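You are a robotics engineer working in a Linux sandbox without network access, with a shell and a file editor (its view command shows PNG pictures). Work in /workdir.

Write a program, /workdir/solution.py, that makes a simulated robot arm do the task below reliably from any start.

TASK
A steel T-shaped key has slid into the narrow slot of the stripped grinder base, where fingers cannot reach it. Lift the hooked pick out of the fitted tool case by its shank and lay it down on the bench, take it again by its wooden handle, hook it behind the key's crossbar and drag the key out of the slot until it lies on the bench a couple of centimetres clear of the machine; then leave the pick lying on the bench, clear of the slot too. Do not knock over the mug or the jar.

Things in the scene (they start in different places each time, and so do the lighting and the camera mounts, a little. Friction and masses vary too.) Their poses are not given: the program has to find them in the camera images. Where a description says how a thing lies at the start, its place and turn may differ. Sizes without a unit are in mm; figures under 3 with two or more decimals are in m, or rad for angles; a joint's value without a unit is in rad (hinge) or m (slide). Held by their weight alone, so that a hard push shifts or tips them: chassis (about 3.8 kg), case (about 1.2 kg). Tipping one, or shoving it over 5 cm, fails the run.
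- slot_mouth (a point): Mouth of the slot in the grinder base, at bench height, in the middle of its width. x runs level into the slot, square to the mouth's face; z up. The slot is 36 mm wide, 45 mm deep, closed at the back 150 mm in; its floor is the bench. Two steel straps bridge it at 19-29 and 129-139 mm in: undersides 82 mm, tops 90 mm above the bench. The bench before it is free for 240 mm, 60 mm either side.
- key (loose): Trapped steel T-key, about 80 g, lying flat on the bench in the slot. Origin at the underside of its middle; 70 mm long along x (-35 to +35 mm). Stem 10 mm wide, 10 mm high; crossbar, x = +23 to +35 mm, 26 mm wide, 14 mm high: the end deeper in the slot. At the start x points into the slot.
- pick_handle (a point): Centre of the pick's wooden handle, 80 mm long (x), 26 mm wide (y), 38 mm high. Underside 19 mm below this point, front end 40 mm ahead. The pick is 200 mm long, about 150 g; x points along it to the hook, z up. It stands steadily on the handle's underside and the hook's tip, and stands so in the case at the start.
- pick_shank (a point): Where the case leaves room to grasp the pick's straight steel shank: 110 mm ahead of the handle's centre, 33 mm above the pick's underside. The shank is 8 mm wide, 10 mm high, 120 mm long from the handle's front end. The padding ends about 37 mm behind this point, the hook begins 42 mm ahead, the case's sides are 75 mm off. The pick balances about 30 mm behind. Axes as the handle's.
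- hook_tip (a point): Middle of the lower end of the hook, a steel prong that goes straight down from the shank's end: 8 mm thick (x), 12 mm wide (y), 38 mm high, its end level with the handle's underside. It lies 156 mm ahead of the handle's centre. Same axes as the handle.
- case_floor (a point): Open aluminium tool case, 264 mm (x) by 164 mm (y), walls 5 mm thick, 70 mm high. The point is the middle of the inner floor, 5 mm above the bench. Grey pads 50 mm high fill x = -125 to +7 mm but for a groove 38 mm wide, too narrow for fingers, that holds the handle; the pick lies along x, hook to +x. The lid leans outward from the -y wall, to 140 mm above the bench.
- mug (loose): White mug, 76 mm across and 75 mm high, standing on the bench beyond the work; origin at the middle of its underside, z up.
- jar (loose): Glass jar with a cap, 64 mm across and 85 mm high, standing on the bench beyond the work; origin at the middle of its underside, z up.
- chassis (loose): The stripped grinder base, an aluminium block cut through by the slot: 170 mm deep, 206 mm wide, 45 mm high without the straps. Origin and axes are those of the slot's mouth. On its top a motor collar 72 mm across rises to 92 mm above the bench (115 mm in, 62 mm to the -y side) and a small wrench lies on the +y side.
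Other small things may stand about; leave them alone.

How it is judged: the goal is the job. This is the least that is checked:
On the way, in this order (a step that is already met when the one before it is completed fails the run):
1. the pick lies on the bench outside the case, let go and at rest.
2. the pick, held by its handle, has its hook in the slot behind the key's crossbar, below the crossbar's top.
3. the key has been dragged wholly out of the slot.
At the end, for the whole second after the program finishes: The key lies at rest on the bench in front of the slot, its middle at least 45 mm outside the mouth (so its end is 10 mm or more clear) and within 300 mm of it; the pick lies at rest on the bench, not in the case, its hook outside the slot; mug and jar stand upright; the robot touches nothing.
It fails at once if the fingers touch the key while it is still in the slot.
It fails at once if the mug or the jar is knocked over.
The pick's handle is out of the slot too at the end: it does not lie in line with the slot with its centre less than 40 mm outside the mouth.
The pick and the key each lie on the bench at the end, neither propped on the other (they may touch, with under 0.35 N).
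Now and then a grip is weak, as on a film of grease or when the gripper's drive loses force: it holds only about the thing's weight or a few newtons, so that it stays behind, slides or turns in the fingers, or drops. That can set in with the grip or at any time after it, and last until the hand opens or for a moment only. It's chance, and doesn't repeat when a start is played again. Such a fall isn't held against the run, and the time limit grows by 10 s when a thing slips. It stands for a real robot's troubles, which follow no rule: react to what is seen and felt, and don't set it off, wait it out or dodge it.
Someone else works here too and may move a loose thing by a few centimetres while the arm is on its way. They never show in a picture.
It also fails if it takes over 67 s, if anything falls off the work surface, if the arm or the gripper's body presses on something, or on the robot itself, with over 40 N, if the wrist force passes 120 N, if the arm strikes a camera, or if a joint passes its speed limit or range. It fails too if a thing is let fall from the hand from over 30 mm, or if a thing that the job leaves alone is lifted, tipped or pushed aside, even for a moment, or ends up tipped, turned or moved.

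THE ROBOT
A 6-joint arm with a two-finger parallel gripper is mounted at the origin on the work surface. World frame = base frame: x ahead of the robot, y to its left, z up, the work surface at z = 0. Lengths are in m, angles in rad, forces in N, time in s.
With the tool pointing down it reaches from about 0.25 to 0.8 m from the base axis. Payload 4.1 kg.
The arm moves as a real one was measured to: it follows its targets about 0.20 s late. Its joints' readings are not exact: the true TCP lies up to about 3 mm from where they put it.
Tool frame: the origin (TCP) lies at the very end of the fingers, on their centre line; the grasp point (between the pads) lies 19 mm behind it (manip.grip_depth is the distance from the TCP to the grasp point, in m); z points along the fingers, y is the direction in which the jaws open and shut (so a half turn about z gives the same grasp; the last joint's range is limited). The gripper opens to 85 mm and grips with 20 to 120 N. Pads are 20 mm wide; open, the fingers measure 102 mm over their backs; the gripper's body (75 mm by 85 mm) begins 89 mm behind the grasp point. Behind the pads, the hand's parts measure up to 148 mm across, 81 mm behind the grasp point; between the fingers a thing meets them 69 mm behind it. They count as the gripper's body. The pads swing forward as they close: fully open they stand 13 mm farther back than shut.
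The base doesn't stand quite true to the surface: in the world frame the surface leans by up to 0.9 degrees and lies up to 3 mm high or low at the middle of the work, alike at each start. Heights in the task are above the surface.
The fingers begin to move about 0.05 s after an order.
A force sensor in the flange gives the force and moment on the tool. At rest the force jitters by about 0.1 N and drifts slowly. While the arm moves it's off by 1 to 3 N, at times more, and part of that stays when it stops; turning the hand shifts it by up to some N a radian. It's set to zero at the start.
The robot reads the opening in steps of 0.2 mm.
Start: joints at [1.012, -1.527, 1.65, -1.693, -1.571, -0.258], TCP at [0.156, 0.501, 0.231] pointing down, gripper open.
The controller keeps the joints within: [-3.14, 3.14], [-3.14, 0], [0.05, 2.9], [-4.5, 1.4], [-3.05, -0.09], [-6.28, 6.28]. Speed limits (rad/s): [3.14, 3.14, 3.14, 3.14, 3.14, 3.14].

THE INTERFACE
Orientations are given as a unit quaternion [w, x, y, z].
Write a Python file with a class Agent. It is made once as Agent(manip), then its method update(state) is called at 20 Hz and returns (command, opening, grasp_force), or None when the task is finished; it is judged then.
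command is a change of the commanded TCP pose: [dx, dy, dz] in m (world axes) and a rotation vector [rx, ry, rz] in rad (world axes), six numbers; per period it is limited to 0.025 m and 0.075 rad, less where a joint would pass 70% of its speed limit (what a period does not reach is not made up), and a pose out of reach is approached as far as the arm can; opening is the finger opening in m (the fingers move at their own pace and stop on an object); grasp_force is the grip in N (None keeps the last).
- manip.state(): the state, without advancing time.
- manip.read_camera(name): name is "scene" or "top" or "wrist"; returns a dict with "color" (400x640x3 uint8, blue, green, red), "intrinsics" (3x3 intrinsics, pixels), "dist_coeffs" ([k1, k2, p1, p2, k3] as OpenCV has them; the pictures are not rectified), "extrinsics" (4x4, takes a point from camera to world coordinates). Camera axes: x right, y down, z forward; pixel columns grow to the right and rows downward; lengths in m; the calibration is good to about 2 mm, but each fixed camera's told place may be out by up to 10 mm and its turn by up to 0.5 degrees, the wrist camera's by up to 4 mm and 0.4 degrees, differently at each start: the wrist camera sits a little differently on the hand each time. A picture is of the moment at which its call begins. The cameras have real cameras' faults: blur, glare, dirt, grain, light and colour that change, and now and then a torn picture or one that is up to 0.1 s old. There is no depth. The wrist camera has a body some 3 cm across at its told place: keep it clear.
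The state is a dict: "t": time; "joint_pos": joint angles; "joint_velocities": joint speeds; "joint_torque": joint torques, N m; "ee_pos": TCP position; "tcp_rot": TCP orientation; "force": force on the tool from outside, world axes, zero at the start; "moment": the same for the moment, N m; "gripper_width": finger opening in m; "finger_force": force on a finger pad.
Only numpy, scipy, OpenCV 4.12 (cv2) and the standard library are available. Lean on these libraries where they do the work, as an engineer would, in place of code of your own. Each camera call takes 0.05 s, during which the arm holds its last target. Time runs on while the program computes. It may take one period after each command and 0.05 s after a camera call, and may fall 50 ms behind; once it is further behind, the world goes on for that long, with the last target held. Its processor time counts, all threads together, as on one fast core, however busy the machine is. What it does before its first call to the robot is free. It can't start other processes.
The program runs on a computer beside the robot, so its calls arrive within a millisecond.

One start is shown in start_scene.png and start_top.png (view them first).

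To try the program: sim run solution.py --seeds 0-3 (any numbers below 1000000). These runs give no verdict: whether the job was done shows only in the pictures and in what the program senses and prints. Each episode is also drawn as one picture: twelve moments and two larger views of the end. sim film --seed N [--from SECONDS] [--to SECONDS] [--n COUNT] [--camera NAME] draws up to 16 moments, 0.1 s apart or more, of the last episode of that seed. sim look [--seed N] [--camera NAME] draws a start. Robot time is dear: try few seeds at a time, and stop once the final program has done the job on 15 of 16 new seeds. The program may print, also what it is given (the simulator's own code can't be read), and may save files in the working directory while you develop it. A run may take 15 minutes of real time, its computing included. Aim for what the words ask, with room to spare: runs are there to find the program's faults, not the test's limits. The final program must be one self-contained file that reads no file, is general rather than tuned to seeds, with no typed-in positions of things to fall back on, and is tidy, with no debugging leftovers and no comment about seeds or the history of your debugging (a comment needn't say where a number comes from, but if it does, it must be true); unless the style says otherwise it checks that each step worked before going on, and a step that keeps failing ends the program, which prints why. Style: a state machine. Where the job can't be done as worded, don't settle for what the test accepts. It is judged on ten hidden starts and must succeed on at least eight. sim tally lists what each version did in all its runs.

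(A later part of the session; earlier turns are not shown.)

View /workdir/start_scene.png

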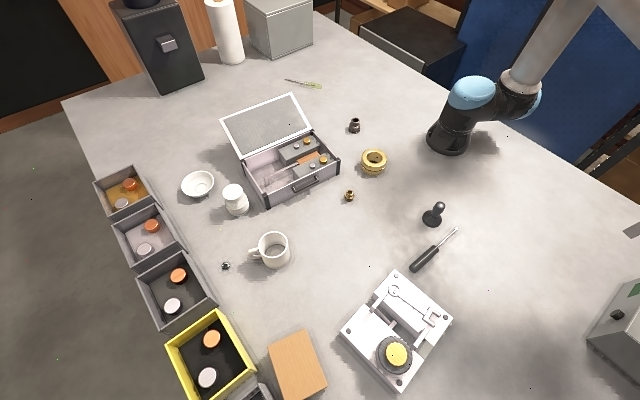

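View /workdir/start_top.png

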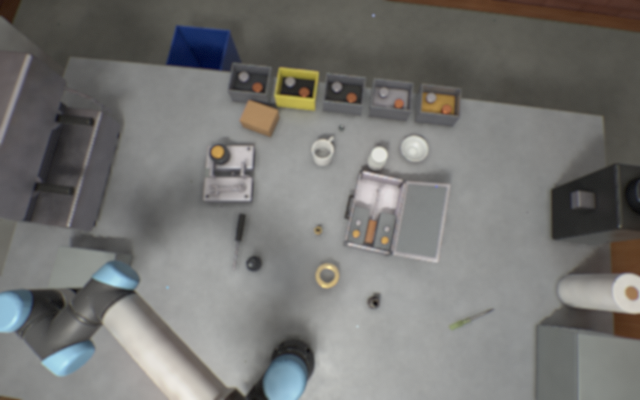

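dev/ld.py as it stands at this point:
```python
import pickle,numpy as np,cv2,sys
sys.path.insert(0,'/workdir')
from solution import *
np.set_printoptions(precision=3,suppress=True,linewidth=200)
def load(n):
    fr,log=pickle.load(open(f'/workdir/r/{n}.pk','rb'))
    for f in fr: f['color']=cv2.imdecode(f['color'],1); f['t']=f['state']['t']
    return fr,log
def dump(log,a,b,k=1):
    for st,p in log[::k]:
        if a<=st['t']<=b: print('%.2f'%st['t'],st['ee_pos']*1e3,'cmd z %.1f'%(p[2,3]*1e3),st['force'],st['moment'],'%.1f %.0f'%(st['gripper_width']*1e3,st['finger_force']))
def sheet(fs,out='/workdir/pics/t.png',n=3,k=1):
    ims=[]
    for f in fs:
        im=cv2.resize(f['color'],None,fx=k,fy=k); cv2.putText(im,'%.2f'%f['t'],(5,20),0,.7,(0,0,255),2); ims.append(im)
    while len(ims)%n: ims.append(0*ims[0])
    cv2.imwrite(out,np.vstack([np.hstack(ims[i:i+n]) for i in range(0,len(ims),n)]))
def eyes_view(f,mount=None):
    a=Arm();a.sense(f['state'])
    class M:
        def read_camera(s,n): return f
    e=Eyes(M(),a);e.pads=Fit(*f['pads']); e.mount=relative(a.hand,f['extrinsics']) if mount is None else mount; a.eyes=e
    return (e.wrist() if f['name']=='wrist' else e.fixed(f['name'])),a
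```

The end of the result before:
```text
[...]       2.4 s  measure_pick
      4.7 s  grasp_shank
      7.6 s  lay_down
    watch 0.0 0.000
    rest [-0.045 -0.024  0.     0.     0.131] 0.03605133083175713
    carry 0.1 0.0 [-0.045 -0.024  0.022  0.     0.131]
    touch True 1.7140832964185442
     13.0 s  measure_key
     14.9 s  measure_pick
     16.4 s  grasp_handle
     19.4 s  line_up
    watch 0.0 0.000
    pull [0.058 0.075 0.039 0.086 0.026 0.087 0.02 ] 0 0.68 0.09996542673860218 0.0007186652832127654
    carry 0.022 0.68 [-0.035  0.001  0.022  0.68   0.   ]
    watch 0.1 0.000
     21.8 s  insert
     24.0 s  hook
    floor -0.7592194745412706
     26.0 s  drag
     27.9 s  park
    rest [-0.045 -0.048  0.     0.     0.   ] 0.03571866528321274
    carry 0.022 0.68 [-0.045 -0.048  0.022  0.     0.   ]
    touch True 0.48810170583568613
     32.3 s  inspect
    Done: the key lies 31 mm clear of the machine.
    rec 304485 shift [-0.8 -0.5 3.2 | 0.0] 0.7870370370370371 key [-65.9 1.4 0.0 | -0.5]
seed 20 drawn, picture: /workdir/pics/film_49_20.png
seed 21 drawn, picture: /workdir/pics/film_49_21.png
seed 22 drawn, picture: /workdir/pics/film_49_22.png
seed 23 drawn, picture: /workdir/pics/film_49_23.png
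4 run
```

```bash
cd /workdir; python3 - <<'E'
import sys; sys.path.insert(0,'dev')
from ld import *
fr,log=load('324488')
for f in fr[1:3]:
    v=View(f,f['extrinsics'])
    for h in(.092,.038):
        print(f['name'],h)
        for p,l,w,y in v.warm_blobs(h): print('  ',p[:2,3],round(l,3),round(w,3),round(y,2))
    e=Eyes(None,None); print(e.spot_chassis([v]) is None,e.spot_pick([v]) is None)
top=np.hstack([cv2.resize(f['color'],(900,562)) for f in fr[1:3]])
fr,log=load('297592'); w=[f for f in fr if f['name']=='wrist' and f['state']['gripper_width']<.03]
w=[min(w,key=lambda f:abs(f['t']-t)) for t in(19.3,20.1,21.4,32.2,35,45.9,46.6,57.7)]
r=[];r2=[]
for f in w:
    v,arm=eyes_view(f)
    r.append(cv2.resize(f['color'][140:260,310:400],None,fx=2.5,fy=2.5)); r2.append(cv2.resize(cv2.cvtColor(np.clip(v.features[140:260,310:400,1]*400+60,0,255).astype('u1'),8),None,fx=2.5,fy=2.5))
cv2.imwrite('pics/t.png',np.vstack([top,np.hstack(r),np.hstack(r2)]))
dump(log,45.8,48,2)
fr,log=load('290582');print(); dump(log,20.4,23.4,3)
E
```

View /workdir/pics/t.png

```text
scene 0.092
   [0.958 0.098] 0.024 0.024 0.22
   [ 0.957 -0.386] 0.078 0.037 0.3
scene 0.038
   [0.674 0.186] 0.024 0.016 0.53
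   [0.965 0.081] 0.026 0.026 0.22
   [ 0.965 -0.286] 0.02 0.018 0.2
   [ 0.963 -0.442] 0.086 0.04 0.3
True True
top 0.092
   [0.956 0.272] 0.038 0.031 0.39
   [0.82  0.223] 0.124 0.108 0.45
   [0.945 0.125] 0.154 0.11 0.61
   [ 0.957 -0.082] 0.045 0.044 0.3
   [ 0.306 -0.071] 0.076 0.074 0.67
   [ 0.424 -0.209] 0.024 0.023 0.57
   [ 0.447 -0.251] 0.075 0.025 0.38
   [ 0.952 -0.258] 0.035 0.034 0.25
   [ 0.434 -0.306] 0.024 0.02 0.6
   [ 0.966 -0.402] 0.112 0.068 0.47
top 0.038
   [0.984 0.286] 0.036 0.032 0.39
   [0.703 0.214] 0.043 0.018 0.75
   [0.844 0.236] 0.13 0.113 0.46
   [0.958 0.133] 0.162 0.084 0.63
   [ 0.982 -0.083] 0.046 0.036 0.31
   [ 0.306 -0.073] 0.08 0.078 0.67
   [ 0.429 -0.216] 0.025 0.024 0.57
   [ 0.453 -0.261] 0.079 0.026 0.38
   [ 0.982 -0.267] 0.036 0.034 0.25
   [ 0.439 -0.319] 0.026 0.022 0.6
   [ 0.98  -0.419] 0.118 0.04 0.45
True False
45.83 [600.13  -71.451   7.524] cmd z 7.0 [-3.246 -1.008  6.11 ] [ 0.086  0.148 -0.021] 23.0 60
45.93 [600.125 -71.453   7.501] cmd z 7.0 [-3.097 -1.407  5.908] [ 0.073  0.152 -0.022] 23.0 60
46.23 [599.75  -71.35    7.273] cmd z 15.3 [-3.426 -1.125 -0.974] [-0.019  0.006 -0.034] 25.4 10
46.33 [599.545 -71.281  10.398] cmd z 26.3 [-3.953 -2.769 -1.337] [ 0.001  0.046 -0.056] 25.4 10
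46.43 [599.687 -71.332  17.641] cmd z 29.0 [-2.502 -1.701 -0.674] [-0.022  0.065 -0.03 ] 25.4 9
46.53 [599.877 -71.4    23.994] cmd z 29.0 [-3.649 -1.683 -0.435] [-0.081 -0.009 -0.049] 21.5 66
46.63 [599.817 -71.394  26.967] cmd z 29.0 [-3.618 -1.404 -0.573] [-0.113 -0.034 -0.008] 21.5 66
46.88 [599.757 -71.38   28.532] cmd z 24.0 [-4.381 -2.499 -1.212] [-0.134  0.013 -0.045] 21.5 66
46.98 [599.786 -71.379  26.597] cmd z 19.0 [-3.776 -2.343 -0.886] [-0.128 -0.011 -0.034] 21.5 66
47.08 [599.761 -71.37   22.888] cmd z 14.0 [-3.849 -2.798  0.188] [-0.021  0.047 -0.048] 21.5 66
47.18 [600.723 -71.491  19.956] cmd z 14.0 [-9.174  1.794 39.462] [1.598 2.122 0.027] 21.5 69
47.28 [602.104 -71.654  19.906] cmd z 20.0 [-8.573  2.202 42.469] [ 1.679  2.281 -0.006] 21.5 70
47.38 [601.937 -71.639  20.257] cmd z 20.0 [-1.287 -2.486 16.331] [ 0.506 -0.253 -0.034] 21.5 67
47.48 [601.533 -71.709  20.379] cmd z 20.0 [-1.811 -3.663  9.928] [ 0.188 -0.239 -0.101] 21.5 67
47.58 [601.352 -71.686  20.415] cmd z 18.8 [-2.233 -3.055  9.066] [ 0.185 -0.165 -0.102] 21.5 67
47.68 [601.408 -71.691  20.298] cmd z 17.6 [-5.733 -1.439 18.108] [ 0.583  1.002 -0.105] 21.5 67
47.78 [601.617 -71.678  20.262] cmd z 20.3 [-6.621 -0.634 20.669] [ 0.766  1.401 -0.042] 21.5 68
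47.88 [601.619 -71.689  20.421] cmd z 20.3 [-3.923 -2.129  9.883] [ 0.451  0.552 -0.043] 21.5 67
47.98 [601.61  -71.7    20.491] cmd z 20.3 [-3.093 -2.744  5.964] [ 0.348  0.24  -0.033] 21.5 66

20.43 [523.482 -80.449   6.593] cmd z 6.1 [-2.469  1.689  7.502] [0.08  0.445 0.078] 23.2 60
20.77 [523.103 -80.257   6.353] cmd z 14.4 [-0.336  1.252 -0.566] [-0.026 -0.039  0.011] 25.8 4
20.93 [523.023 -80.229  12.926] cmd z 28.1 [-0.646  1.67  -0.797] [0.028 0.03  0.   ] 25.8 4
21.07 [523.3   -80.299  23.125] cmd z 28.1 [-0.663  0.421 -0.695] [0.059 0.019 0.034] 25.6 5
21.38 [523.169 -80.272  27.817] cmd z 25.6 [-0.479  1.468  0.514] [ 0.02  -0.007  0.019] 25.6 5
21.52 [523.281 -80.306  25.842] cmd z 18.1 [-0.172  1.394  1.018] [ 0.05  -0.001  0.012] 25.6 5
21.68 [523.23  -80.265  19.936] cmd z 13.1 [-0.513  1.014  1.221] [0.13  0.027 0.012] 25.6 6
21.82 [523.125 -80.252  15.078] cmd z 13.1 [-0.047  1.169  0.492] [0.039 0.011 0.007] 25.8 5
21.98 [523.155 -80.25   13.381] cmd z 11.4 [-0.666  1.366  0.29 ] [0.082 0.049 0.02 ] 25.8 5
22.12 [523.171 -80.24   11.861] cmd z 9.7 [-1.09   1.644  0.961] [0.125 0.047 0.021] 25.8 5
22.27 [523.169 -80.241  10.188] cmd z 7.9 [-1.338  1.61   0.508] [0.124 0.054 0.026] 25.8 5
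22.43 [523.165 -80.239   8.469] cmd z 6.2 [-0.725  2.024  0.504] [0.122 0.045 0.017] 25.8 5
22.57 [523.164 -80.237   6.743] cmd z 4.5 [-0.864  1.735  1.775] [0.162 0.033 0.035] 25.8 5
22.73 [523.171 -80.235   5.017] cmd z 2.7 [-0.549  1.609  0.776] [0.116 0.036 0.013] 25.8 5
22.88 [523.166 -80.233   3.28 ] cmd z 1.0 [-1.681  1.336  1.495] [0.133 0.067 0.05 ] 25.8 5
23.02 [523.162 -80.231   1.548] cmd z -0.7 [-0.431  1.534  0.726] [0.112 0.045 0.022] 25.8 5
23.18 [523.169 -80.235  -0.178] cmd z -1.9 [-0.834  1.228  0.255] [0.099 0.051 0.027] 25.8 5
23.32 [523.151 -80.238  -1.387] cmd z -1.9 [-0.943  1.801  1.132] [0.115 0.053 0.052] 25.8 5
```

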